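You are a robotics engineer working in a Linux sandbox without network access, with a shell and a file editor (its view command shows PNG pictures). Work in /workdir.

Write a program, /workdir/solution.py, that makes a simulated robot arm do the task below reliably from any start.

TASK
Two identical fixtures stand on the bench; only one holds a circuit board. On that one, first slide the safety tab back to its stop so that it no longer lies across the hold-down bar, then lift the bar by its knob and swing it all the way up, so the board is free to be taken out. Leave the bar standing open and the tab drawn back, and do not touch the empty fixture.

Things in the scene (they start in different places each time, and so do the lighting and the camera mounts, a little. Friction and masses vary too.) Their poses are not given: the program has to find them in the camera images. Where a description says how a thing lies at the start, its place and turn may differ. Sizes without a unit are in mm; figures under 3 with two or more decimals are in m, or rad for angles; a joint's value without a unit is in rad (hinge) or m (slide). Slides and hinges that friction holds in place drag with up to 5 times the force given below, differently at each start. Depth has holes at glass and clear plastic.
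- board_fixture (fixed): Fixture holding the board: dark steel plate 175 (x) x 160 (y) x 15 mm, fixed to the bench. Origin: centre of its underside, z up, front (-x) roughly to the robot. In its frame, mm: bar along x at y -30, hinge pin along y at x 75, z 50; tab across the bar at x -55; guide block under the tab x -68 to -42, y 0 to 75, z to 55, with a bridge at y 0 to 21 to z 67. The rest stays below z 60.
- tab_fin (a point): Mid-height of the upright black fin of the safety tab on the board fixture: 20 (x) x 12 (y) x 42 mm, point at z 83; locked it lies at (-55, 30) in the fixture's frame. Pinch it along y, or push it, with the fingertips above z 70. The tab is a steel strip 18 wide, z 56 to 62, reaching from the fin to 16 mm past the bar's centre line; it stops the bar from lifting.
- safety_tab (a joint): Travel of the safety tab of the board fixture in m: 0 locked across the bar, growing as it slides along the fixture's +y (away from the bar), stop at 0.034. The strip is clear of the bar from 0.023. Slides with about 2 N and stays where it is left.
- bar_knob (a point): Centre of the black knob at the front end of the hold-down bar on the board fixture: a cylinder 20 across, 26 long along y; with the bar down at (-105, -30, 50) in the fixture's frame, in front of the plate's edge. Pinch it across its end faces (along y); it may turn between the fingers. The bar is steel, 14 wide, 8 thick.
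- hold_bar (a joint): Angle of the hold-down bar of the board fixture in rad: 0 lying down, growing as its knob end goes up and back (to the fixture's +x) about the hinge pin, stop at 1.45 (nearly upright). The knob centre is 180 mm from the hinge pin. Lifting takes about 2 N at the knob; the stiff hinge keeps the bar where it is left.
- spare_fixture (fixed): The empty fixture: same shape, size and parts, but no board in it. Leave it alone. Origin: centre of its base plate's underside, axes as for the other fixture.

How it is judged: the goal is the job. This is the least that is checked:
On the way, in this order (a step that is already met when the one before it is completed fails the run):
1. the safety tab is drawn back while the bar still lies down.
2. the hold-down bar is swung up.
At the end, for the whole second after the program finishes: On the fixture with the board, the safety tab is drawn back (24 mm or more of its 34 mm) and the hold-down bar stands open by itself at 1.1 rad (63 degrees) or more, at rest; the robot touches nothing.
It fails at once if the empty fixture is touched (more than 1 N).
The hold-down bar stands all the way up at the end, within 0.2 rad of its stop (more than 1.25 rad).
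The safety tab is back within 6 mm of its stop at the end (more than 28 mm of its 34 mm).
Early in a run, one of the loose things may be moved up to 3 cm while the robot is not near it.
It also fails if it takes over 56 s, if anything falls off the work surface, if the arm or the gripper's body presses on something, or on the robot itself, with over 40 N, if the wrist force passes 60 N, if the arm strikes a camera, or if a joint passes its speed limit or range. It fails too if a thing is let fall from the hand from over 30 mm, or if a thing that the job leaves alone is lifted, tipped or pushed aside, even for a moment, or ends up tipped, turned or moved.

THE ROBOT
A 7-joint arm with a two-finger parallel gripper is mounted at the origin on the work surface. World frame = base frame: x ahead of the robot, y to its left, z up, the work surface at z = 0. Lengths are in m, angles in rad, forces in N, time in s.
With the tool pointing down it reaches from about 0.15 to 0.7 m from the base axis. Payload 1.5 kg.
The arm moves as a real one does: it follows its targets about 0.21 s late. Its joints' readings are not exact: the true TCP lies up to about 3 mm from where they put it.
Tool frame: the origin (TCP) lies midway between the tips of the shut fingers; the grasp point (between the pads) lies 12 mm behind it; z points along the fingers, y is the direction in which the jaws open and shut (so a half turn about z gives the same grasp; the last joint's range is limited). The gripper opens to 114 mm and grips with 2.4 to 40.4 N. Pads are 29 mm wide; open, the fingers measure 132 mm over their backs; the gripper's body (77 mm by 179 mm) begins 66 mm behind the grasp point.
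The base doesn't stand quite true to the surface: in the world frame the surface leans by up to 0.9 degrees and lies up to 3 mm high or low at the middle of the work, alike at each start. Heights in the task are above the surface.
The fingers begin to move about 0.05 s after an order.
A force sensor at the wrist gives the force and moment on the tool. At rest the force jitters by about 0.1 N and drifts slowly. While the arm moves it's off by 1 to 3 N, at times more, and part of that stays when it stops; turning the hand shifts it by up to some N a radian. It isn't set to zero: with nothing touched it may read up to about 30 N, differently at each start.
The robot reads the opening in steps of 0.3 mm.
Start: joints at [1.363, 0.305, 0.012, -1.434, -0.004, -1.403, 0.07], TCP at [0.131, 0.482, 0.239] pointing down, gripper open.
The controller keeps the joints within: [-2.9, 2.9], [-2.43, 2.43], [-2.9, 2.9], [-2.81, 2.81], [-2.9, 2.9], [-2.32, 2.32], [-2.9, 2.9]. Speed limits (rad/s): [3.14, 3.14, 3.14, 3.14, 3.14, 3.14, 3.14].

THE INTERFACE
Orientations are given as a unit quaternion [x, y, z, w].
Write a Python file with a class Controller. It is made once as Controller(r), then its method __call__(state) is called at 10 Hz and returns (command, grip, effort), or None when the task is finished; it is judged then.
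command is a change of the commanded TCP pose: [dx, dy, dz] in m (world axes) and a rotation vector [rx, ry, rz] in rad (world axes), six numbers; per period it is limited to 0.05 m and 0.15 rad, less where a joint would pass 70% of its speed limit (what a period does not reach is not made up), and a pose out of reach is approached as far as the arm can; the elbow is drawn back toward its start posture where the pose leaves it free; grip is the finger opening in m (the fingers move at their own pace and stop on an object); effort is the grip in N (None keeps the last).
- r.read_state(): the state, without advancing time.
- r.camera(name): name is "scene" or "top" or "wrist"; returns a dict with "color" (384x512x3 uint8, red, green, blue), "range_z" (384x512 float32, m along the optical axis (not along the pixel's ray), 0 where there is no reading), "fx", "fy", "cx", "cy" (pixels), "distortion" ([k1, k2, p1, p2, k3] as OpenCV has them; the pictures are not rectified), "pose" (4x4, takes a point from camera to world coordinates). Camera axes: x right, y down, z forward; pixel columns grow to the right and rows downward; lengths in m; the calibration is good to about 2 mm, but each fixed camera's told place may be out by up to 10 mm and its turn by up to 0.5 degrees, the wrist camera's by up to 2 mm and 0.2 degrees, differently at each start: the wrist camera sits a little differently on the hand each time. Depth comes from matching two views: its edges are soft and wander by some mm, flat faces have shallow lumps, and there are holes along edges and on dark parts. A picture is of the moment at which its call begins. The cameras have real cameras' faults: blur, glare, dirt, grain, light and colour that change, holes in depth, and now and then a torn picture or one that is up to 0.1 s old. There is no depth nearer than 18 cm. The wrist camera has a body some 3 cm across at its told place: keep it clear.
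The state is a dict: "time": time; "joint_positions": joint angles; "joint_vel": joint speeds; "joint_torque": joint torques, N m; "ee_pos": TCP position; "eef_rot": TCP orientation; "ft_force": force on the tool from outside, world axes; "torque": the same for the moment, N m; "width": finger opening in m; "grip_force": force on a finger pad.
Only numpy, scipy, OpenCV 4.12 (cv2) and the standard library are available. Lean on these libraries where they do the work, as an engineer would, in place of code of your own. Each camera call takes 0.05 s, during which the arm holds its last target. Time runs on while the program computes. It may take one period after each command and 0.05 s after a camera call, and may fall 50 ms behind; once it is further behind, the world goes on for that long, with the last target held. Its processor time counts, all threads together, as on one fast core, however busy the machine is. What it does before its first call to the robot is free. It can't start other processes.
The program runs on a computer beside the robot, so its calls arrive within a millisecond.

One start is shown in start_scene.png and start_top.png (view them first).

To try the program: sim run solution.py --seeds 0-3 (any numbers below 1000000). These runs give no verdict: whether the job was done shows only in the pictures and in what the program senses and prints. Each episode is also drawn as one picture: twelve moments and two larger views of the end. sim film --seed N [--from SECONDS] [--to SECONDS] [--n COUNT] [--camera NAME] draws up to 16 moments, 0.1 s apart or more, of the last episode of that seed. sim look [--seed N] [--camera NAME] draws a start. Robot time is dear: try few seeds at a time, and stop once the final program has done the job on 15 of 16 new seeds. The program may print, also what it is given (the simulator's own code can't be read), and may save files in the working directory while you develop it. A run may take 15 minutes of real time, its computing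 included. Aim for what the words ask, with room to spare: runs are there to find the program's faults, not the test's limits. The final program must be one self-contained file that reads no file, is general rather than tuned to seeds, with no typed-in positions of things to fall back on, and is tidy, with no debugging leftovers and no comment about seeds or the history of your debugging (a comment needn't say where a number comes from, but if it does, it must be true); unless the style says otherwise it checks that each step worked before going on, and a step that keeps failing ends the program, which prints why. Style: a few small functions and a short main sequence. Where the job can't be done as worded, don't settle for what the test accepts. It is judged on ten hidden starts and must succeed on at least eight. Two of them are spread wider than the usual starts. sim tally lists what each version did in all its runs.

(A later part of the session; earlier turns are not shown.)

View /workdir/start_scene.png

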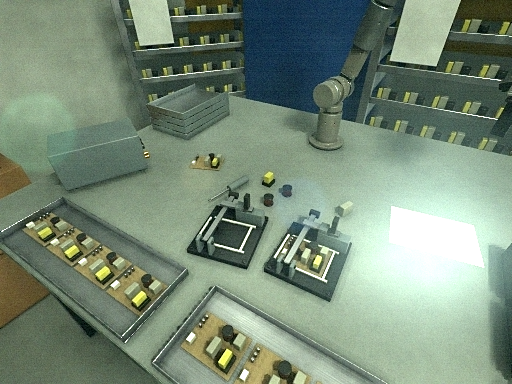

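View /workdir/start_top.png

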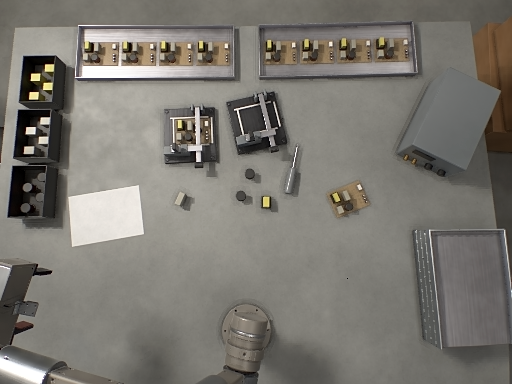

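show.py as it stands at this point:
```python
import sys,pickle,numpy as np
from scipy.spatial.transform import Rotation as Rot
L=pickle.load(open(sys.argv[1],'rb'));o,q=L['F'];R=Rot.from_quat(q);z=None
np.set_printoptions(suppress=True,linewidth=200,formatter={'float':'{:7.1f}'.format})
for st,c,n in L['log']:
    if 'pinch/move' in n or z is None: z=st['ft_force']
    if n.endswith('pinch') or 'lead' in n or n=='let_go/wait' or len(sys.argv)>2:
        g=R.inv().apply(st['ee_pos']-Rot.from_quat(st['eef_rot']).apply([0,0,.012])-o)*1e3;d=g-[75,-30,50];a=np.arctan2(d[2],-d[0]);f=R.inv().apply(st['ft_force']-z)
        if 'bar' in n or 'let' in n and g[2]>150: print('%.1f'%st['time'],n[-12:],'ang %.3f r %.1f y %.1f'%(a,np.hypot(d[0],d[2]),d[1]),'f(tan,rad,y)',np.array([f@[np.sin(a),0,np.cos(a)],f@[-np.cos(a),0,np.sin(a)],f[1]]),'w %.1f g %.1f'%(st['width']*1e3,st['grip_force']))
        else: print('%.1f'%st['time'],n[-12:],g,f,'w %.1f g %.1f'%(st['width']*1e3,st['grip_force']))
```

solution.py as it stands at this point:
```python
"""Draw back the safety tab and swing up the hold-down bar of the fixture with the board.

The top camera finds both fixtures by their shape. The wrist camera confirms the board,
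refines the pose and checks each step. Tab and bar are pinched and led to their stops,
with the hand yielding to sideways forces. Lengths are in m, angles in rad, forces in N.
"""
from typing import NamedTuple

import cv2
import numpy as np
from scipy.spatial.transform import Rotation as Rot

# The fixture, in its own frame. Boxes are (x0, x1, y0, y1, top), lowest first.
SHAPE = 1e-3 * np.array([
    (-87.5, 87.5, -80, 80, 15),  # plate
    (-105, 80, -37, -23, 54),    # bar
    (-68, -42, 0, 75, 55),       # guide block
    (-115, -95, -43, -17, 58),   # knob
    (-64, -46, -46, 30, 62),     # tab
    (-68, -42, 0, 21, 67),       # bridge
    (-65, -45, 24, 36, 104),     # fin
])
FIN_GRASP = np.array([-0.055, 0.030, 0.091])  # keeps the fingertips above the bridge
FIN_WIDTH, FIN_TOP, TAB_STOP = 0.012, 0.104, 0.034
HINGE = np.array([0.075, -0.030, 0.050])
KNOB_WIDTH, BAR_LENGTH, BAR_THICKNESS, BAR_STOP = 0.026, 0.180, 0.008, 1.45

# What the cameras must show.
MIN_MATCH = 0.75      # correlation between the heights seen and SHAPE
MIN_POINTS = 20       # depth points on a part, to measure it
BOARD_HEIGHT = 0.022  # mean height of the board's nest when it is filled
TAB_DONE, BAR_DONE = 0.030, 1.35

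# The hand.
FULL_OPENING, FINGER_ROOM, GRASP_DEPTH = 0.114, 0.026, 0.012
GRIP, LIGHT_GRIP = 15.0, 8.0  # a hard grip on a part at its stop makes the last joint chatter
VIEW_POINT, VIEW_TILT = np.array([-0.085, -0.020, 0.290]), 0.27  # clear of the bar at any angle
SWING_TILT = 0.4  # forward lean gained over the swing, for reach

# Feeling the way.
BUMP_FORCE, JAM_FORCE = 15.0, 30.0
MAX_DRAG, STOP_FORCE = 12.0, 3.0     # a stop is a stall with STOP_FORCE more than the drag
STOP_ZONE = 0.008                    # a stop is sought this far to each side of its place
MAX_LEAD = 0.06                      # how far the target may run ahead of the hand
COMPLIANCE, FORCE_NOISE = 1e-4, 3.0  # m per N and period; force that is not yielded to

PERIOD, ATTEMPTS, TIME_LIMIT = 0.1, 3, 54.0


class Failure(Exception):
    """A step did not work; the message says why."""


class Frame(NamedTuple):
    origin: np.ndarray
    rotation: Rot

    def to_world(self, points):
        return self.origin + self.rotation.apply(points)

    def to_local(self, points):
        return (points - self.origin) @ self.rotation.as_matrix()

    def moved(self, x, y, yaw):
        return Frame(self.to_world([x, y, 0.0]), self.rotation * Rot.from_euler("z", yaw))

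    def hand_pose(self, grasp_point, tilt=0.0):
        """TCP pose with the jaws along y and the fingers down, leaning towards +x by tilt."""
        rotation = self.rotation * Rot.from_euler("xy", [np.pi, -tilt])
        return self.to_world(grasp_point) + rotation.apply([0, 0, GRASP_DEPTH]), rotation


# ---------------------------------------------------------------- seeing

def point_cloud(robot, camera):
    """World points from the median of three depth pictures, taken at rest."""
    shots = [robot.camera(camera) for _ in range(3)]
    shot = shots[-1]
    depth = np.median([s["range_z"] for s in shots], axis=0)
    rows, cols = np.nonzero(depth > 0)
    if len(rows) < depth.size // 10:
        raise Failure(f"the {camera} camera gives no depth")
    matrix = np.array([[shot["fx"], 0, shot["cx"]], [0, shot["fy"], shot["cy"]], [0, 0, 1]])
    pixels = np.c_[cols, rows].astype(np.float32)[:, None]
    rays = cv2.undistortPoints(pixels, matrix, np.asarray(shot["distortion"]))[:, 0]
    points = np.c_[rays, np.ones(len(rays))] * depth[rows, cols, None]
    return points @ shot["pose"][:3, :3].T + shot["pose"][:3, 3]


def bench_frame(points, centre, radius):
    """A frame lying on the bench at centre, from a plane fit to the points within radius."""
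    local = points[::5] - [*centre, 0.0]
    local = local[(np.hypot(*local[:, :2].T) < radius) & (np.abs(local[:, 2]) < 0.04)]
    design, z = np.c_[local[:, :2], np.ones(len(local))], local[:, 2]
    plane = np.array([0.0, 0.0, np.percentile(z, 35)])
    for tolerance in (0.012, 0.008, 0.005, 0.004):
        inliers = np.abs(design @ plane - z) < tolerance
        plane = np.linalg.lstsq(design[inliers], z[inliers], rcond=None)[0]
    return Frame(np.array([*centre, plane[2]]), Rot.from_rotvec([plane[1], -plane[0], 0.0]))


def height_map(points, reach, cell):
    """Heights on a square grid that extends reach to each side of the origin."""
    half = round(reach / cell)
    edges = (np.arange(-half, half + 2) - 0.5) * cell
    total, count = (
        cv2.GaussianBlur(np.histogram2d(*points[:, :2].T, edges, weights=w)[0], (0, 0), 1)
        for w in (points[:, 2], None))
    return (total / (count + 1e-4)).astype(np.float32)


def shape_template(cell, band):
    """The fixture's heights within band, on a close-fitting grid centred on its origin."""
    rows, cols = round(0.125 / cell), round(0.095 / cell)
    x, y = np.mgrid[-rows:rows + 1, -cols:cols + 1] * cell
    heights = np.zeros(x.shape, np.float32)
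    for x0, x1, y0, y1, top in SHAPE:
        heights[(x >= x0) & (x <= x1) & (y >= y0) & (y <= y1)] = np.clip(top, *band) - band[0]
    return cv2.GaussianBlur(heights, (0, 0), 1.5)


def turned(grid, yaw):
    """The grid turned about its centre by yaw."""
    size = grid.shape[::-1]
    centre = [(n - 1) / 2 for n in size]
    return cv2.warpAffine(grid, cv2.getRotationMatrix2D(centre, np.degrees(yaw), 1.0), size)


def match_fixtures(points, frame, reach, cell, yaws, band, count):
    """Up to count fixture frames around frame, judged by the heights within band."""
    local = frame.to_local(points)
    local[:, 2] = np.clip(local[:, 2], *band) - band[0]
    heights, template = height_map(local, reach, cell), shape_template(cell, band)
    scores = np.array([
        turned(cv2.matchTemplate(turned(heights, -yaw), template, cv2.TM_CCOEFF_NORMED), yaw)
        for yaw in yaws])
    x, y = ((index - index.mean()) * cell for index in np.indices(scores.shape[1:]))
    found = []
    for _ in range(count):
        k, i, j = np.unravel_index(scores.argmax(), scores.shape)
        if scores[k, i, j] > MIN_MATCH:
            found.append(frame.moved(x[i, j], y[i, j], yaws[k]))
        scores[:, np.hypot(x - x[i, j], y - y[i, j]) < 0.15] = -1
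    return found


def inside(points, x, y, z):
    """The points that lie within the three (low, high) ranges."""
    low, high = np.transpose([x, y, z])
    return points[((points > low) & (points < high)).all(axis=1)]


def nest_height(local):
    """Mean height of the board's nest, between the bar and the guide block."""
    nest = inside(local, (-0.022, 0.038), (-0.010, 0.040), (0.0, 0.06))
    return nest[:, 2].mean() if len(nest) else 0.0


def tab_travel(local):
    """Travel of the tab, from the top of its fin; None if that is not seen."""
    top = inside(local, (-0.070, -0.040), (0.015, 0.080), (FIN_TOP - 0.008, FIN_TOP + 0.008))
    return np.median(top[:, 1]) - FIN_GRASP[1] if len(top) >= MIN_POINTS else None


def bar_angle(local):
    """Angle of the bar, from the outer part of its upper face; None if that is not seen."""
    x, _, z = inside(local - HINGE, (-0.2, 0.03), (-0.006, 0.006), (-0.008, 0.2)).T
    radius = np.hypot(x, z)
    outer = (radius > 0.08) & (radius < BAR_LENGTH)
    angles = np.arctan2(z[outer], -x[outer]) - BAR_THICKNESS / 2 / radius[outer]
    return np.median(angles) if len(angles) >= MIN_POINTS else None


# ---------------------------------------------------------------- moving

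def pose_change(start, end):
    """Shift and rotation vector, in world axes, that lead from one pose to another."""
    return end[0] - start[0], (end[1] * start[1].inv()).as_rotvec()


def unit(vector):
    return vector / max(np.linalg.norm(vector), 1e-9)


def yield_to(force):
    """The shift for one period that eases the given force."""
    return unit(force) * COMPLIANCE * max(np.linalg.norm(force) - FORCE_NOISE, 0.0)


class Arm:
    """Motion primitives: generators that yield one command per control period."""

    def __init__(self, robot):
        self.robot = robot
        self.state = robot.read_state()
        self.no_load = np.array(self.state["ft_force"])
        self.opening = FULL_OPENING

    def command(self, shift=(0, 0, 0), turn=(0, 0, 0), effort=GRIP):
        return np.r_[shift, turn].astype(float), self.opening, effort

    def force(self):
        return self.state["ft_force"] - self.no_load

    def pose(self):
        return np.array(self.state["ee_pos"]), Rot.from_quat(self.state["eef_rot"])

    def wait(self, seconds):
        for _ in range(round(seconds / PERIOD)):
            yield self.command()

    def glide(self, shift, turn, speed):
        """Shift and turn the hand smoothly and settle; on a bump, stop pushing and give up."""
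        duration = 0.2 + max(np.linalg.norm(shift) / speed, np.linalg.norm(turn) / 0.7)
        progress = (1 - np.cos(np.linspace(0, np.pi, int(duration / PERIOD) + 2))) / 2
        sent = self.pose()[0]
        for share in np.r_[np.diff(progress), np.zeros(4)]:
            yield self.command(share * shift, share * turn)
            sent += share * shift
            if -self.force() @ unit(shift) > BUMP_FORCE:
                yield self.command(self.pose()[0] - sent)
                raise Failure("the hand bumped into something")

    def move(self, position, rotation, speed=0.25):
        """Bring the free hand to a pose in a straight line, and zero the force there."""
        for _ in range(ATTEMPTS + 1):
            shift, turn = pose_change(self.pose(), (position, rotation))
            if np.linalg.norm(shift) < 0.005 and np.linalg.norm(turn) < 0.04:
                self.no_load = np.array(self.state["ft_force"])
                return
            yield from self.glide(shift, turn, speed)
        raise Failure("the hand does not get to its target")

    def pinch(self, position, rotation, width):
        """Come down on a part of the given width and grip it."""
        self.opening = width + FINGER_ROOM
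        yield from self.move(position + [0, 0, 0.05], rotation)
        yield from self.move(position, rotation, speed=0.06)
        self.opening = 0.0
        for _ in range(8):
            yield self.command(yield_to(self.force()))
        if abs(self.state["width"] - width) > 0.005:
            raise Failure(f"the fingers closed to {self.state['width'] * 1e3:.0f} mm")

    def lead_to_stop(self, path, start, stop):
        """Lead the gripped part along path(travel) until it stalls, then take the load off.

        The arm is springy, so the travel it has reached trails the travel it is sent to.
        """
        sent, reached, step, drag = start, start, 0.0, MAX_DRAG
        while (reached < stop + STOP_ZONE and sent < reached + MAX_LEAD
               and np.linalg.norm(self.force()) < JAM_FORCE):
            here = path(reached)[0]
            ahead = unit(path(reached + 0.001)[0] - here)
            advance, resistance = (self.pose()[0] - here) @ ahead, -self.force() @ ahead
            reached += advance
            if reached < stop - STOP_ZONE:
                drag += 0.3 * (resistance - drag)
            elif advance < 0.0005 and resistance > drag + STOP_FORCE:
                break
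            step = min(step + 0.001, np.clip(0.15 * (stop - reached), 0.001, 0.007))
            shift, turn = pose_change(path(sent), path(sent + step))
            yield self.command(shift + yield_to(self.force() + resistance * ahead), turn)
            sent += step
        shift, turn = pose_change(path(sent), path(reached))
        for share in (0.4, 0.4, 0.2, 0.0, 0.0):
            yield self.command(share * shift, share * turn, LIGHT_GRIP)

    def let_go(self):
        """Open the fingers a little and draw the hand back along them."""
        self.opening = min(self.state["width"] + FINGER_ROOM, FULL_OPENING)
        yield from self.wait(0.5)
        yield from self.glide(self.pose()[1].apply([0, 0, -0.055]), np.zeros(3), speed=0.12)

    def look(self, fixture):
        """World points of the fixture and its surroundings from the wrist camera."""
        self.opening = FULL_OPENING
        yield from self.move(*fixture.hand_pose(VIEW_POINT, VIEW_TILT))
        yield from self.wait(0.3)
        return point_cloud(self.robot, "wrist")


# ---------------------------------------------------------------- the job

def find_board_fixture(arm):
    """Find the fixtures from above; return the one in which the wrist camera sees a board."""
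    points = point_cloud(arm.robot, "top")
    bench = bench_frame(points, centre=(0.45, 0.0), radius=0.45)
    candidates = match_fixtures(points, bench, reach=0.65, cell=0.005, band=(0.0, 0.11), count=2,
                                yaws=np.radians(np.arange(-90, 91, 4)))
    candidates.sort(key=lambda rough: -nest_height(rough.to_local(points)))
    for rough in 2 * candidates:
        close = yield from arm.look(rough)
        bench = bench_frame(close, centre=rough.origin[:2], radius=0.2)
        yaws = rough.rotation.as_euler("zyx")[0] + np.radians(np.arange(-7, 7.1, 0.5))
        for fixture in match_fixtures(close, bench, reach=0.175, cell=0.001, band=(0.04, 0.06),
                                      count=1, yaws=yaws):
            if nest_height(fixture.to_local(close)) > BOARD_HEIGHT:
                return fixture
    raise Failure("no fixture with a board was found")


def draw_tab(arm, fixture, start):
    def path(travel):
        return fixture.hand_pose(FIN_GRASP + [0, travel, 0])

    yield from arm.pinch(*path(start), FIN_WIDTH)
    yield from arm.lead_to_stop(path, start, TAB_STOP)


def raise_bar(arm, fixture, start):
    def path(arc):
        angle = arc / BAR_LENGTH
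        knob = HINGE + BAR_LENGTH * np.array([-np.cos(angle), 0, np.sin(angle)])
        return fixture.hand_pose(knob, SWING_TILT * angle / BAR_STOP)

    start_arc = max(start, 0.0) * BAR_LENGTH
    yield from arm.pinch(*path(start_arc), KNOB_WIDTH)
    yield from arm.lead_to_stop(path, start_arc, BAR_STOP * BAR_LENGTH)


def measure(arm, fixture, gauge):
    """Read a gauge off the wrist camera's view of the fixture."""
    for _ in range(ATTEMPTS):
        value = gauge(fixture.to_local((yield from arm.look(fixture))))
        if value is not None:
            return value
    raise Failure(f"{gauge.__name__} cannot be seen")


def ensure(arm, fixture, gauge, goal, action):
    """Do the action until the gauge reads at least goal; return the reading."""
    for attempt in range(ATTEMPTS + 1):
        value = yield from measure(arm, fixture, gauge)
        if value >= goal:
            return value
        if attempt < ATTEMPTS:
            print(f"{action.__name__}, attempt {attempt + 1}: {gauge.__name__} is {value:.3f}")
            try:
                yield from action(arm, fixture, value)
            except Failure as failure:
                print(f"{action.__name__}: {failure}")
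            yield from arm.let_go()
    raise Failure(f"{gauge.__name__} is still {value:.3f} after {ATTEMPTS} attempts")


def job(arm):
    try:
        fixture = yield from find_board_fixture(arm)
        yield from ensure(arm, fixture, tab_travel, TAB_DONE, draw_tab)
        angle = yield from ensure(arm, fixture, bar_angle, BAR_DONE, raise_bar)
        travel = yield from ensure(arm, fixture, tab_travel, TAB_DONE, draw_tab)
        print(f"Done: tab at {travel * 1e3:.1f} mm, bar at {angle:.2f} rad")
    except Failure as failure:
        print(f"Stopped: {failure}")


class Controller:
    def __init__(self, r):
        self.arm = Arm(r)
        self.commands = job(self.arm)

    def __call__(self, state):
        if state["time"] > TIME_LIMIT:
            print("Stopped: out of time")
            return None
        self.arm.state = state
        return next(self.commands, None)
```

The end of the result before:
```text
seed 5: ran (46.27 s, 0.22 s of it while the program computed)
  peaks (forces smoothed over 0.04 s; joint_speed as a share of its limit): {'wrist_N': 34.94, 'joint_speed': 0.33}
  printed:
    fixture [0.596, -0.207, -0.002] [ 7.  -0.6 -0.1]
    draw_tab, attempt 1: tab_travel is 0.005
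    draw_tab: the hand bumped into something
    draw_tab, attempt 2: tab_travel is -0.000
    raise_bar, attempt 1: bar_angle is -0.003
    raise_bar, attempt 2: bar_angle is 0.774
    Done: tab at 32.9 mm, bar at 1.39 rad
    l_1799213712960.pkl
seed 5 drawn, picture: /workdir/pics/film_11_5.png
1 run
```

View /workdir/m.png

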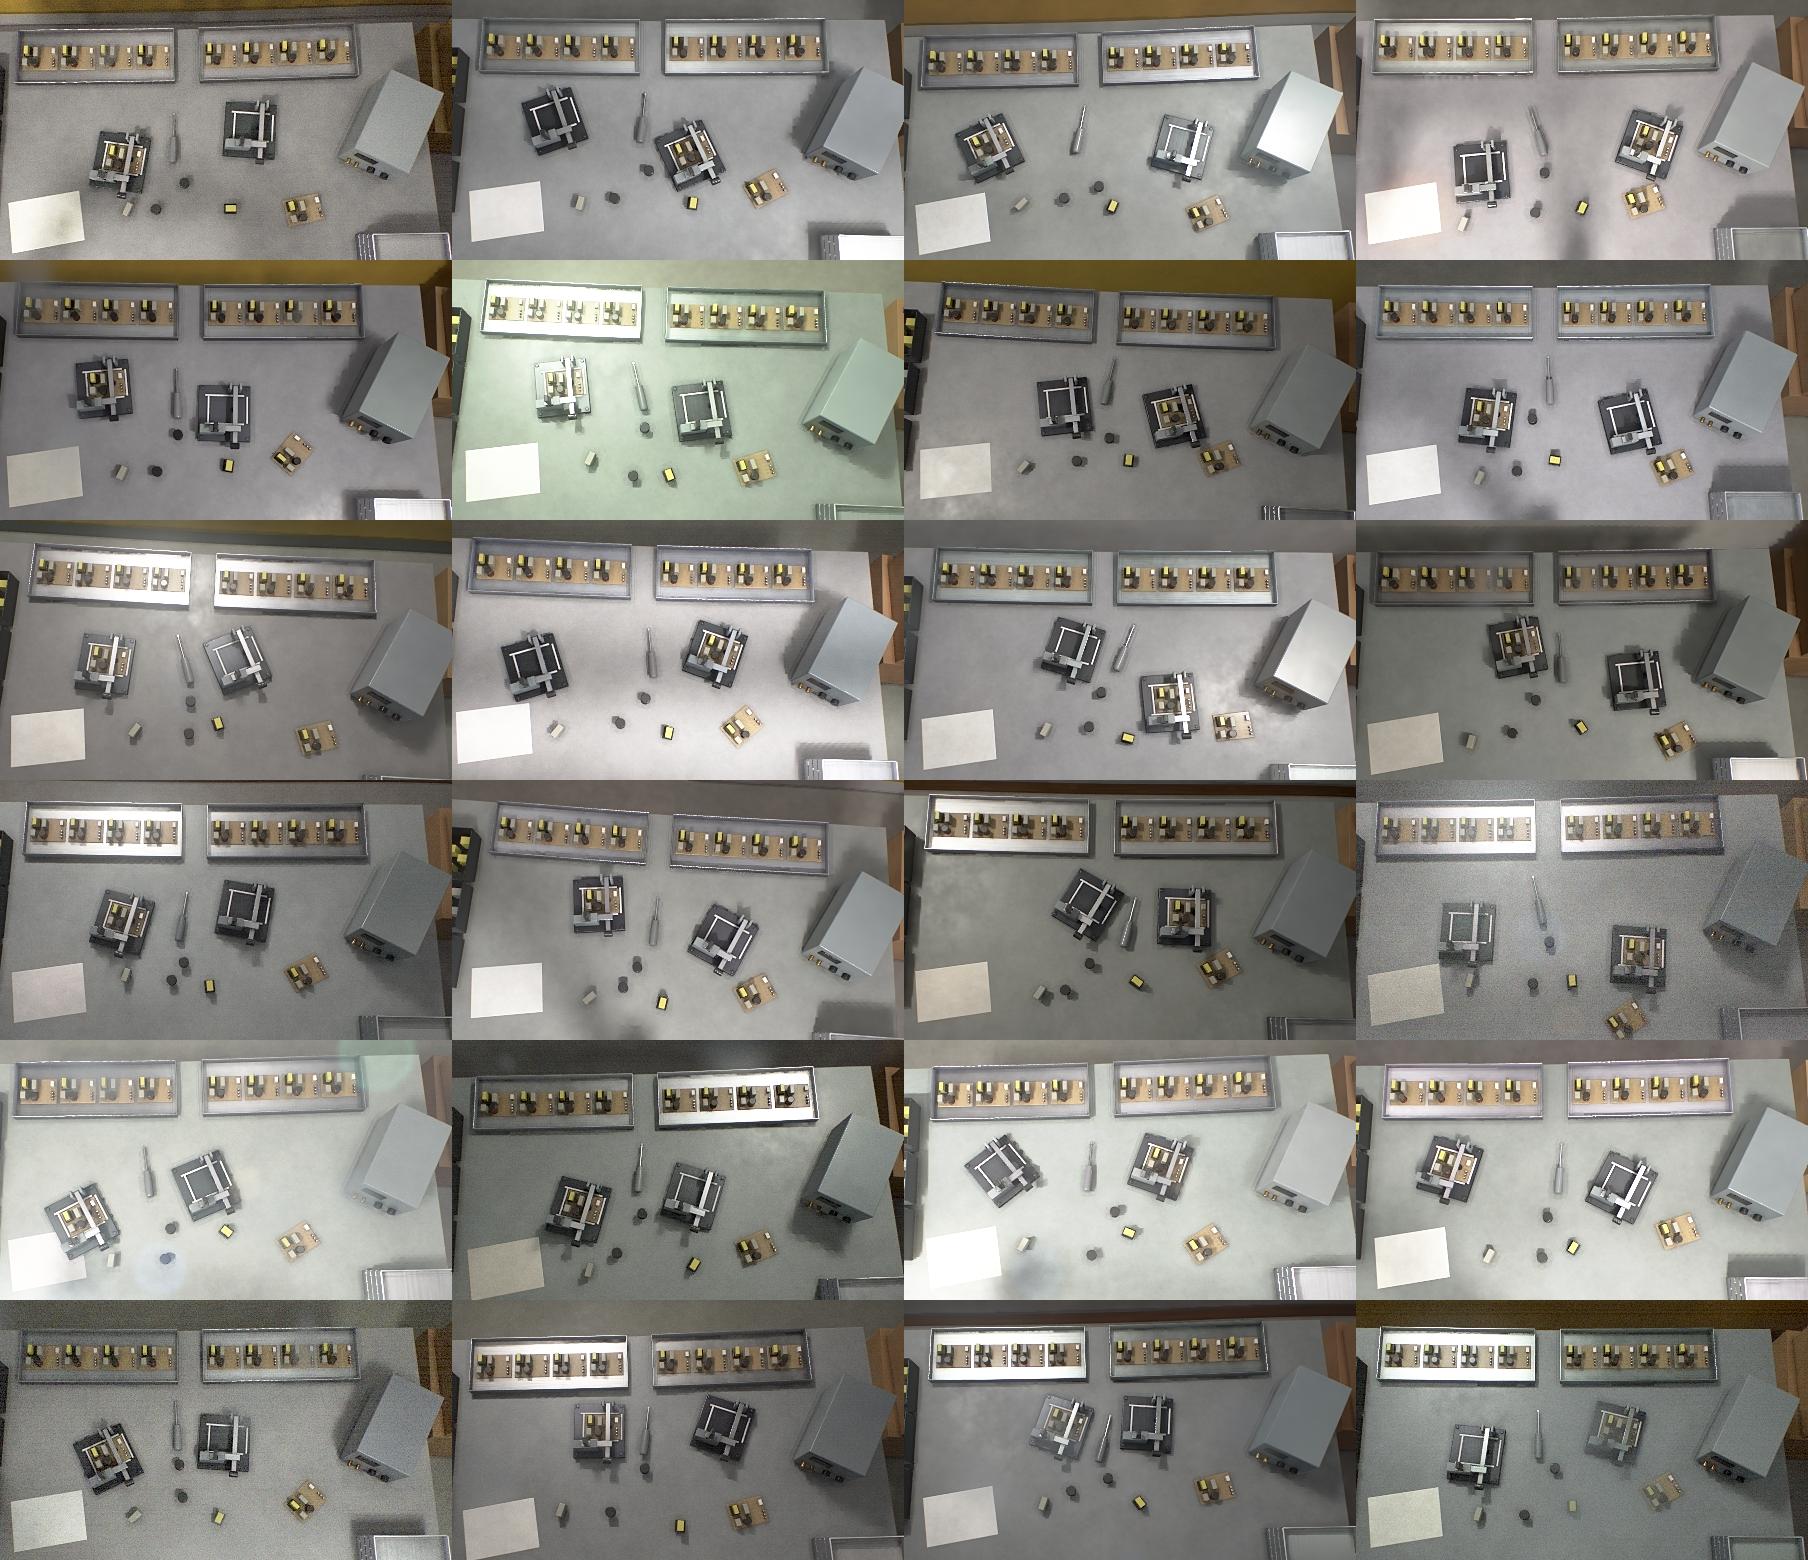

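```bash
cd /workdir; python3 show.py l_1799213712960.pkl | tail -62; python3 - <<'E'
from solution import *
import pickle,glob
for f in sorted(glob.glob('l_*'))[-6:]:
    L=pickle.load(open(f,'rb'));F=Frame(L['F'][0],Rot.from_quat(L['F'][1]))
    l=F.to_local(L['cl'][1][1]);h=height_map(l[l[:,2]<.06],.3,.002)
    n,lab,st,c=cv2.connectedComponentsWithStats((h>.012).astype('u1'))
    print([(int(st[i,4]),round(float(1e3*np.percentile(h[lab==i],95)),1)) for i in range(1,n) if 60<st[i,4]<1500 and c[i,1]<190])
    l=F.to_local(L['cl'][-1][1]);x,_,z=inside(l-HINGE,(-.2,.03),(-.006,.006),(-.008,.2)).T;r=np.hypot(x,z)
    print('  ',[(int(m.sum()),round(float(np.median(np.arctan2(z[m],-x[m])-.004/r[m])),3)) for m in[(r>a)&(r<a+.02) for a in np.arange(.06,.2,.02)] if m.any()])
E
```

```text
30.8 lead_to_stop ang 0.771 r 181.6 y 1.1 f(tan,rad,y) [   -7.6     0.9     3.0] w 26.0 g 15.0
30.9 lead_to_stop ang 0.776 r 181.6 y 1.1 f(tan,rad,y) [   -7.8     0.9     3.0] w 26.0 g 15.0
31.0 lead_to_stop ang 0.786 r 181.6 y 1.1 f(tan,rad,y) [   -6.8     1.3     3.1] w 26.0 g 8.0
31.1 lead_to_stop ang 0.787 r 181.6 y 1.1 f(tan,rad,y) [   -7.1     1.3     3.4] w 26.0 g 8.0
31.2 lead_to_stop ang 0.787 r 181.6 y 1.1 f(tan,rad,y) [   -7.0     1.2     3.3] w 26.0 g 8.0
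31.3 lead_to_stop ang 0.787 r 181.6 y 1.1 f(tan,rad,y) [   -6.9     1.2     3.3] w 26.0 g 8.0
31.4 let_go/wait ang 0.787 r 181.6 y 1.1 f(tan,rad,y) [   -6.9     1.1     3.6] w 26.0 g 8.0
31.5 let_go/wait ang 0.800 r 180.7 y -0.0 f(tan,rad,y) [   -2.3     1.9     1.8] w 28.3 g 0.8
31.6 let_go/wait ang 0.808 r 180.9 y -2.3 f(tan,rad,y) [   -1.4     1.0     0.5] w 38.2 g 0.0
31.7 let_go/wait ang 0.805 r 181.2 y -3.1 f(tan,rad,y) [   -0.6     0.9    -0.2] w 48.7 g 0.0
31.8 let_go/wait ang 0.795 r 181.3 y -2.4 f(tan,rad,y) [   -0.6     0.8    -0.2] w 51.7 g 0.0
36.8 se_bar/pinch ang 0.769 r 179.6 y -1.2 f(tan,rad,y) [   -0.1     0.0     0.0] w 52.0 g 0.0
36.9 se_bar/pinch ang 0.769 r 179.5 y -1.0 f(tan,rad,y) [    0.0     0.1     0.2] w 49.7 g 0.0
37.0 se_bar/pinch ang 0.769 r 179.4 y -0.8 f(tan,rad,y) [    0.1     0.2     0.1] w 39.8 g 0.0
37.1 se_bar/pinch ang 0.769 r 179.3 y -0.2 f(tan,rad,y) [    0.4     0.4     1.6] w 28.6 g 1.1
37.2 se_bar/pinch ang 0.769 r 179.2 y 1.1 f(tan,rad,y) [    1.2     3.6     2.6] w 26.0 g 15.0
37.3 se_bar/pinch ang 0.769 r 179.2 y 1.1 f(tan,rad,y) [    0.7     3.6     2.1] w 26.0 g 15.0
37.4 se_bar/pinch ang 0.769 r 179.2 y 1.1 f(tan,rad,y) [    0.7     3.3     2.4] w 26.0 g 15.0
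37.5 se_bar/pinch ang 0.769 r 179.2 y 1.1 f(tan,rad,y) [    0.8     3.3     2.4] w 26.0 g 15.0
37.6 lead_to_stop ang 0.769 r 179.2 y 1.1 f(tan,rad,y) [    1.0     3.2     2.7] w 26.0 g 15.0
37.7 lead_to_stop ang 0.769 r 179.2 y 1.1 f(tan,rad,y) [    1.2     4.0     3.2] w 26.0 g 15.0
37.8 lead_to_stop ang 0.769 r 179.2 y 1.1 f(tan,rad,y) [    1.1     4.1     3.5] w 26.0 g 15.0
37.9 lead_to_stop ang 0.769 r 179.2 y 1.1 f(tan,rad,y) [    1.2     4.2     3.5] w 26.0 g 15.0
38.0 lead_to_stop ang 0.769 r 179.2 y 1.1 f(tan,rad,y) [    0.2     3.4     3.4] w 26.0 g 15.0
38.1 lead_to_stop ang 0.770 r 179.3 y 1.1 f(tan,rad,y) [   -5.1    -1.3     3.2] w 26.0 g 15.0
38.2 lead_to_stop ang 0.782 r 179.3 y 1.1 f(tan,rad,y) [   -7.9    -3.1     2.8] w 26.0 g 15.0
38.3 lead_to_stop ang 0.816 r 179.3 y 1.0 f(tan,rad,y) [   -7.0    -1.3     3.1] w 26.0 g 15.0
38.4 lead_to_stop ang 0.855 r 179.3 y 1.0 f(tan,rad,y) [   -7.2    -1.5     3.7] w 26.0 g 15.0
38.5 lead_to_stop ang 0.895 r 179.3 y 1.0 f(tan,rad,y) [   -7.0    -2.8     3.0] w 26.0 g 15.0
38.6 lead_to_stop ang 0.939 r 179.4 y 1.0 f(tan,rad,y) [   -7.6    -4.7     1.9] w 26.0 g 15.0
38.7 lead_to_stop ang 0.984 r 179.5 y 1.0 f(tan,rad,y) [   -7.4    -5.1     3.4] w 26.0 g 15.0
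38.8 lead_to_stop ang 1.026 r 179.6 y 0.9 f(tan,rad,y) [   -7.4    -5.1     3.3] w 26.0 g 15.0
38.9 lead_to_stop ang 1.065 r 179.7 y 0.9 f(tan,rad,y) [   -8.0    -4.8     4.2] w 26.0 g 15.0
39.0 lead_to_stop ang 1.104 r 179.8 y 0.9 f(tan,rad,y) [   -7.3    -4.2     4.5] w 26.0 g 15.0
39.1 lead_to_stop ang 1.143 r 179.9 y 0.9 f(tan,rad,y) [   -7.2    -3.2     4.2] w 26.0 g 15.0
39.2 lead_to_stop ang 1.182 r 179.9 y 0.8 f(tan,rad,y) [   -7.9    -2.0     4.1] w 26.0 g 15.0
39.3 lead_to_stop ang 1.221 r 180.0 y 0.8 f(tan,rad,y) [   -7.3    -2.0     3.8] w 26.0 g 15.0
39.4 lead_to_stop ang 1.260 r 180.1 y 0.8 f(tan,rad,y) [   -7.0    -1.8     4.4] w 26.0 g 15.0
39.5 lead_to_stop ang 1.297 r 180.2 y 0.8 f(tan,rad,y) [   -7.8    -1.3     4.1] w 26.0 g 15.0
39.6 lead_to_stop ang 1.331 r 180.3 y 0.8 f(tan,rad,y) [   -7.1    -1.2     4.3] w 26.0 g 15.0
39.7 lead_to_stop ang 1.359 r 180.3 y 0.8 f(tan,rad,y) [   -7.5    -1.6     5.0] w 26.0 g 15.0
39.8 lead_to_stop ang 1.382 r 180.4 y 0.7 f(tan,rad,y) [   -7.7    -1.7     4.0] w 26.0 g 15.0
39.9 lead_to_stop ang 1.401 r 180.4 y 0.7 f(tan,rad,y) [   -7.6    -1.5     4.1] w 26.0 g 15.0
40.0 lead_to_stop ang 1.415 r 180.5 y 0.7 f(tan,rad,y) [   -7.6    -1.4     4.0] w 26.0 g 15.0
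40.1 lead_to_stop ang 1.426 r 180.5 y 0.7 f(tan,rad,y) [   -7.9    -1.6     3.8] w 26.0 g 15.0
40.2 lead_to_stop ang 1.434 r 180.5 y 0.7 f(tan,rad,y) [   -7.3    -1.7     3.8] w 26.0 g 15.0
40.3 lead_to_stop ang 1.441 r 180.5 y 0.7 f(tan,rad,y) [   -7.7    -1.9     3.6] w 26.0 g 15.0
40.4 lead_to_stop ang 1.447 r 180.5 y 0.7 f(tan,rad,y) [   -7.9    -1.4     3.8] w 26.0 g 15.0
40.5 lead_to_stop ang 1.452 r 180.6 y 0.7 f(tan,rad,y) [   -7.9    -1.3     3.6] w 26.0 g 15.0
40.6 lead_to_stop ang 1.458 r 180.6 y 0.7 f(tan,rad,y) [   -7.7    -1.2     3.6] w 26.0 g 15.0
40.7 lead_to_stop ang 1.460 r 180.6 y 0.7 f(tan,rad,y) [   -8.9    -0.5     4.3] w 26.0 g 15.0
40.8 lead_to_stop ang 1.460 r 180.5 y 0.7 f(tan,rad,y) [  -10.3     0.5     4.7] w 26.0 g 15.0
40.9 lead_to_stop ang 1.460 r 180.5 y 0.6 f(tan,rad,y) [  -11.3     1.4     5.4] w 26.0 g 15.0
41.0 lead_to_stop ang 1.460 r 180.5 y 0.6 f(tan,rad,y) [  -12.3     1.8     5.8] w 26.0 g 8.0
41.1 lead_to_stop ang 1.460 r 180.5 y 0.6 f(tan,rad,y) [  -12.2     1.9     5.9] w 26.0 g 8.0
41.2 lead_to_stop ang 1.460 r 180.5 y 0.6 f(tan,rad,y) [  -12.1     1.8     6.0] w 26.0 g 8.0
41.3 lead_to_stop ang 1.460 r 180.5 y 0.6 f(tan,rad,y) [  -11.9     1.6     5.9] w 26.0 g 8.0
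41.4 let_go/wait ang 1.460 r 180.5 y 0.6 f(tan,rad,y) [  -11.6     1.9     5.6] w 26.0 g 8.0
41.5 let_go/wait ang 1.490 r 181.8 y -0.3 f(tan,rad,y) [   -0.5    -1.3     2.6] w 28.3 g 0.0
41.6 let_go/wait ang 1.491 r 182.6 y -1.0 f(tan,rad,y) [   -1.3    -0.8    -0.5] w 38.2 g 0.0
41.7 let_go/wait ang 1.484 r 182.4 y -1.6 f(tan,rad,y) [   -0.9     0.2    -0.4] w 48.7 g 0.0
41.8 let_go/wait ang 1.471 r 180.3 y -0.8 f(tan,rad,y) [   -0.7     0.3     0.3] w 51.7 g 0.0
[(105, 47.3), (272, 33.8), (240, 47.1), (441, 53.7), (241, 28.0), (502, 25.2)]
   [(222, 1.163), (56, 1.379), (68, 1.388), (65, 1.396), (62, 1.397), (58, 1.387), (424, 1.414)]
[(506, 50.1), (783, 47.6), (399, 55.0)]
   [(192, 1.175), (52, 1.382), (66, 1.397), (76, 1.405), (76, 1.413), (56, 1.406), (433, 1.428)]
[(125, 30.6), (92, 28.3), (343, 49.2), (177, 47.3), (602, 37.5), (525, 25.2)]
   [(206, 1.181), (49, 1.374), (53, 1.382), (73, 1.39), (80, 1.401), (48, 1.391), (432, 1.416)]
[(199, 28.1), (215, 38.3), (383, 31.5), (419, 47.5), (355, 54.7), (477, 25.1)]
   [(189, 1.14), (50, 1.375), (56, 1.386), (70, 1.397), (69, 1.4), (43, 1.39), (396, 1.42)]
[(301, 33.5), (627, 55.0), (410, 44.9), (663, 55.3), (1094, 57.5), (489, 25.1)]
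   [(170, 1.137), (52, 1.357), (63, 1.374), (88, 1.386), (56, 1.392), (45, 1.38), (407, 1.412)]
[(76, 41.6), (780, 54.2), (318, 46.1), (240, 27.8), (489, 24.9), (1336, 53.5)]
   [(202, 1.154), (43, 1.372), (59, 1.382), (73, 1.392), (67, 1.4), (42, 1.391), (387, 1.419)]
```

```bash
cd /workdir; python3 - <<'E'
s=open('solution.py').read()
s=s.replace("(radius < BAR_LENGTH)","(radius < BAR_LENGTH + 0.012)").replace("from the outer part of its upper face; None if that is not seen","from its outer part and its knob; None if they are not seen")
s=s.replace("    for rough in 2 * candidates:\n","    for rough in 2 * candidates:  # each gets a second look if the first finds no board\n")
open('solution.py','w').write(s)
E
sed -n 1,165p solution.py; sim run solution.py --seeds 100-107
```

```text
"""Draw back the safety tab and swing up the hold-down bar of the fixture with the board.

The top camera finds both fixtures by their shape. The wrist camera confirms the board,
refines the pose and checks each step. Tab and bar are pinched and led to their stops,
with the hand yielding to sideways forces. Lengths are in m, angles in rad, forces in N.
"""
from typing import NamedTuple

import cv2
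import numpy as np
from scipy.spatial.transform import Rotation as Rot

# The fixture, in its own frame. Boxes are (x0, x1, y0, y1, top), lowest first.
SHAPE = 1e-3 * np.array([
    (-87.5, 87.5, -80, 80, 15),  # plate
    (-105, 80, -37, -23, 54),    # bar
    (-68, -42, 0, 75, 55),       # guide block
    (-115, -95, -43, -17, 58),   # knob
    (-64, -46, -46, 30, 62),     # tab
    (-68, -42, 0, 21, 67),       # bridge
    (-65, -45, 24, 36, 104),     # fin
])
FIN_GRASP = np.array([-0.055, 0.030, 0.091])  # keeps the fingertips above the bridge
FIN_WIDTH, FIN_TOP, TAB_STOP = 0.012, 0.104, 0.034
HINGE = np.array([0.075, -0.030, 0.050])
KNOB_WIDTH, BAR_LENGTH, BAR_THICKNESS, BAR_STOP = 0.026, 0.180, 0.008, 1.45

# What the cameras must show.
MIN_MATCH = 0.75      # correlation between the heights seen and SHAPE
MIN_POINTS = 20       # depth points on a part, to measure it
BOARD_HEIGHT = 0.022  # mean height of the board's nest when it is filled
TAB_DONE, BAR_DONE = 0.030, 1.35

# The hand.
FULL_OPENING, FINGER_ROOM, GRASP_DEPTH = 0.114, 0.026, 0.012
GRIP, LIGHT_GRIP = 15.0, 8.0  # a hard grip on a part at its stop makes the last joint chatter
VIEW_POINT, VIEW_TILT = np.array([-0.085, -0.020, 0.290]), 0.27  # clear of the bar at any angle
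SWING_TILT = 0.4  # forward lean gained over the swing, for reach

# Feeling the way.
BUMP_FORCE, JAM_FORCE = 15.0, 30.0
MAX_DRAG, STOP_FORCE = 12.0, 3.0     # a stop is a stall with STOP_FORCE more than the drag
STOP_ZONE = 0.008                    # a stop is sought this far to each side of its place
MAX_LEAD = 0.06                      # how far the target may run ahead of the hand
COMPLIANCE, FORCE_NOISE = 1e-4, 3.0  # m per N and period; force that is not yielded to

PERIOD, ATTEMPTS, TIME_LIMIT = 0.1, 3, 54.0


class Failure(Exception):
    """A step did not work; the message says why."""


class Frame(NamedTuple):
    origin: np.ndarray
    rotation: Rot

    def to_world(self, points):
        return self.origin + self.rotation.apply(points)

    def to_local(self, points):
        return (points - self.origin) @ self.rotation.as_matrix()

    def moved(self, x, y, yaw):
        return Frame(self.to_world([x, y, 0.0]), self.rotation * Rot.from_euler("z", yaw))

    def hand_pose(self, grasp_point, tilt=0.0):
        """TCP pose with the jaws along y and the fingers down, leaning towards +x by tilt."""
        rotation = self.rotation * Rot.from_euler("xy", [np.pi, -tilt])
        return self.to_world(grasp_point) + rotation.apply([0, 0, GRASP_DEPTH]), rotation


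# ---------------------------------------------------------------- seeing

def point_cloud(robot, camera):
    """World points from the median of three depth pictures, taken at rest."""
    shots = [robot.camera(camera) for _ in range(3)]
    shot = shots[-1]
    depth = np.median([s["range_z"] for s in shots], axis=0)
    rows, cols = np.nonzero(depth > 0)
    if len(rows) < depth.size // 10:
        raise Failure(f"the {camera} camera gives no depth")
    matrix = np.array([[shot["fx"], 0, shot["cx"]], [0, shot["fy"], shot["cy"]], [0, 0, 1]])
    pixels = np.c_[cols, rows].astype(np.float32)[:, None]
    rays = cv2.undistortPoints(pixels, matrix, np.asarray(shot["distortion"]))[:, 0]
    points = np.c_[rays, np.ones(len(rays))] * depth[rows, cols, None]
    return points @ shot["pose"][:3, :3].T + shot["pose"][:3, 3]


def bench_frame(points, centre, radius):
    """A frame lying on the bench at centre, from a plane fit to the points within radius."""
    local = points[::5] - [*centre, 0.0]
    local = local[(np.hypot(*local[:, :2].T) < radius) & (np.abs(local[:, 2]) < 0.04)]
    design, z = np.c_[local[:, :2], np.ones(len(local))], local[:, 2]
    plane = np.array([0.0, 0.0, np.percentile(z, 35)])
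    for tolerance in (0.012, 0.008, 0.005, 0.004):
        inliers = np.abs(design @ plane - z) < tolerance
        plane = np.linalg.lstsq(design[inliers], z[inliers], rcond=None)[0]
    return Frame(np.array([*centre, plane[2]]), Rot.from_rotvec([plane[1], -plane[0], 0.0]))


def height_map(points, reach, cell):
    """Heights on a square grid that extends reach to each side of the origin."""
    half = round(reach / cell)
    edges = (np.arange(-half, half + 2) - 0.5) * cell
    total, count = (
        cv2.GaussianBlur(np.histogram2d(*points[:, :2].T, edges, weights=w)[0], (0, 0), 1)
        for w in (points[:, 2], None))
    return (total / (count + 1e-4)).astype(np.float32)


def shape_template(cell, band):
    """The fixture's heights within band, on a close-fitting grid centred on its origin."""
    rows, cols = round(0.125 / cell), round(0.095 / cell)
    x, y = np.mgrid[-rows:rows + 1, -cols:cols + 1] * cell
    heights = np.zeros(x.shape, np.float32)
    for x0, x1, y0, y1, top in SHAPE:
        heights[(x >= x0) & (x <= x1) & (y >= y0) & (y <= y1)] = np.clip(top, *band) - band[0]
    return cv2.GaussianBlur(heights, (0, 0), 1.5)


def turned(grid, yaw):
    """The grid turned about its centre by yaw."""
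    size = grid.shape[::-1]
    centre = [(n - 1) / 2 for n in size]
    return cv2.warpAffine(grid, cv2.getRotationMatrix2D(centre, np.degrees(yaw), 1.0), size)


def match_fixtures(points, frame, reach, cell, yaws, band, count):
    """Up to count fixture frames around frame, judged by the heights within band."""
    local = frame.to_local(points)
    local[:, 2] = np.clip(local[:, 2], *band) - band[0]
    heights, template = height_map(local, reach, cell), shape_template(cell, band)
    scores = np.array([
        turned(cv2.matchTemplate(turned(heights, -yaw), template, cv2.TM_CCOEFF_NORMED), yaw)
        for yaw in yaws])
    x, y = ((index - index.mean()) * cell for index in np.indices(scores.shape[1:]))
    found = []
    for _ in range(count):
        k, i, j = np.unravel_index(scores.argmax(), scores.shape)
        if scores[k, i, j] > MIN_MATCH:
            found.append(frame.moved(x[i, j], y[i, j], yaws[k]))
        scores[:, np.hypot(x - x[i, j], y - y[i, j]) < 0.15] = -1
    return found


def inside(points, x, y, z):
    """The points that lie within the three (low, high) ranges."""
    low, high = np.transpose([x, y, z])
    return points[((points > low) & (points < high)).all(axis=1)]


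def nest_height(local):
    """Mean height of the board's nest, between the bar and the guide block."""
    nest = inside(local, (-0.022, 0.038), (-0.010, 0.040), (0.0, 0.06))
    return nest[:, 2].mean() if len(nest) else 0.0


def tab_travel(local):
    """Travel of the tab, from the top of its fin; None if that is not seen."""
    top = inside(local, (-0.070, -0.040), (0.015, 0.080), (FIN_TOP - 0.008, FIN_TOP + 0.008))
    return np.median(top[:, 1]) - FIN_GRASP[1] if len(top) >= MIN_POINTS else None


def bar_angle(local):
seed 100: ran (29.07 s, 0.22 s of it while the program computed)
  peaks (forces smoothed over 0.04 s; joint_speed as a share of its limit): {'wrist_N': 12.0, 'joint_speed': 0.2}
  printed:
    draw_tab, attempt 1: tab_travel is 0.002
    raise_bar, attempt 1: bar_angle is -0.004
    Done: tab at 32.9 mm, bar at 1.40 rad
seed 101: ran (30.47 s, 0.22 s of it while the program computed)
  peaks (forces smoothed over 0.04 s; joint_speed as a share of its limit): {'wrist_N': 18.11, 'joint_speed': 0.32}
  printed:
    draw_tab, attempt 1: tab_travel is -0.000
    raise_bar, attempt 1: bar_angle is -0.004
    Done: tab at 33.4 mm, bar at 1.39 rad
seed 102: ran (28.37 s, 0.23 s of it while the program computed)
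  peaks (forces smoothed over 0.04 s; joint_speed as a share of its limit): {'wrist_N': 12.16, 'joint_speed': 0.24}
  printed:
    draw_tab, attempt 1: tab_travel is 0.003
    raise_bar, attempt 1: bar_angle is -0.008
    Done: tab at 33.9 mm, bar at 1.39 rad
seed 103: ran (31.0 s, 0.25 s of it while the program computed)
  peaks (forces smoothed over 0.04 s; joint_speed as a share of its limit): {'wrist_N': 14.14, 'joint_speed': 0.33}
  printed:
    draw_tab, attempt 1: tab_travel is 0.005
    raise_bar, attempt 1: bar_angle is -0.005
    Done: tab at 33.4 mm, bar at 1.40 rad
seed 104: ran (29.24 s, 0.19 s of it while the program computed)
  peaks (forces smoothed over 0.04 s; joint_speed as a share of its limit): {'wrist_N': 13.19, 'joint_speed': 0.25}
  printed:
    draw_tab, attempt 1: tab_travel is 0.004
    raise_bar, attempt 1: bar_angle is -0.009
    Done: tab at 33.0 mm, bar at 1.39 rad
seed 105: ran (29.43 s, 0.18 s of it while the program computed)
  peaks (forces smoothed over 0.04 s; joint_speed as a share of its limit): {'wrist_N': 11.36, 'joint_speed': 0.22}
  printed:
    draw_tab, attempt 1: tab_travel is 0.001
    raise_bar, attempt 1: bar_angle is -0.008
    Done: tab at 33.5 mm, bar at 1.40 rad
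seed 106: ran (33.57 s, 0.22 s of it while the program computed)
  peaks (forces smoothed over 0.04 s; joint_speed as a share of its limit): {'wrist_N': 11.8, 'joint_speed': 0.4}
  printed:
    draw_tab, attempt 1: tab_travel is 0.002
    raise_bar, attempt 1: bar_angle is -0.004
    Done: tab at 32.3 mm, bar at 1.40 rad
seed 107: ran (29.34 s, 0.19 s of it while the program computed)
  peaks (forces smoothed over 0.04 s; joint_speed as a share of its limit): {'wrist_N': 10.5, 'joint_speed': 0.21}
  printed:
    draw_tab, attempt 1: tab_travel is 0.001
    raise_bar, attempt 1: bar_angle is -0.001
    Done: tab at 33.8 mm, bar at 1.40 rad
seed 100 drawn, picture: /workdir/pics/film_19_100.png
seed 101 drawn, picture: /workdir/pics/film_19_101.png
seed 102 drawn, picture: /workdir/pics/film_19_102.png
seed 103 drawn, picture: /workdir/pics/film_19_103.png
seed 104 drawn, picture: /workdir/pics/film_19_104.png
seed 105 drawn, picture: /workdir/pics/film_19_105.png
seed 106 drawn, picture: /workdir/pics/film_19_106.png
seed 107 drawn, picture: /workdir/pics/film_19_107.png
8 run
```

```bash
cd /workdir; python3 - <<'E'
from solution import *
import pickle,glob
ims=[]
for f in sorted(glob.glob('l_*'))[-4:]:
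    L=pickle.load(open(f,'rb'));F=Frame(L['F'][0],Rot.from_quat(L['F'][1]))
    l=inside(F.to_local(L['cl'][-1][1]),(0,.11),(-.036,-.024),(0,.26))*1e3
    im=np.full((1040,440,3),255,'u1');P=lambda x,z:(int(x*4),int(1040-z*4))
    for a,c in((1.45,(0,160,0)),(1.39,(0,0,255))):
        k=(75-180*np.cos(a),50+180*np.sin(a));cv2.line(im,P(75,50),P(*k),c);cv2.circle(im,P(*k),40,c)
    for x,_,z in l: cv2.circle(im,P(x,z),1,(0,0,0),-1)
    ims.append(im)
cv2.imwrite('m.png',np.hstack(ims))
E
sim film --seed 101 --from 5 --to 27 --n 16 --camera wrist
```

View /workdir/m.png

```text
picture: /workdir/pics/part_0_101.png
```

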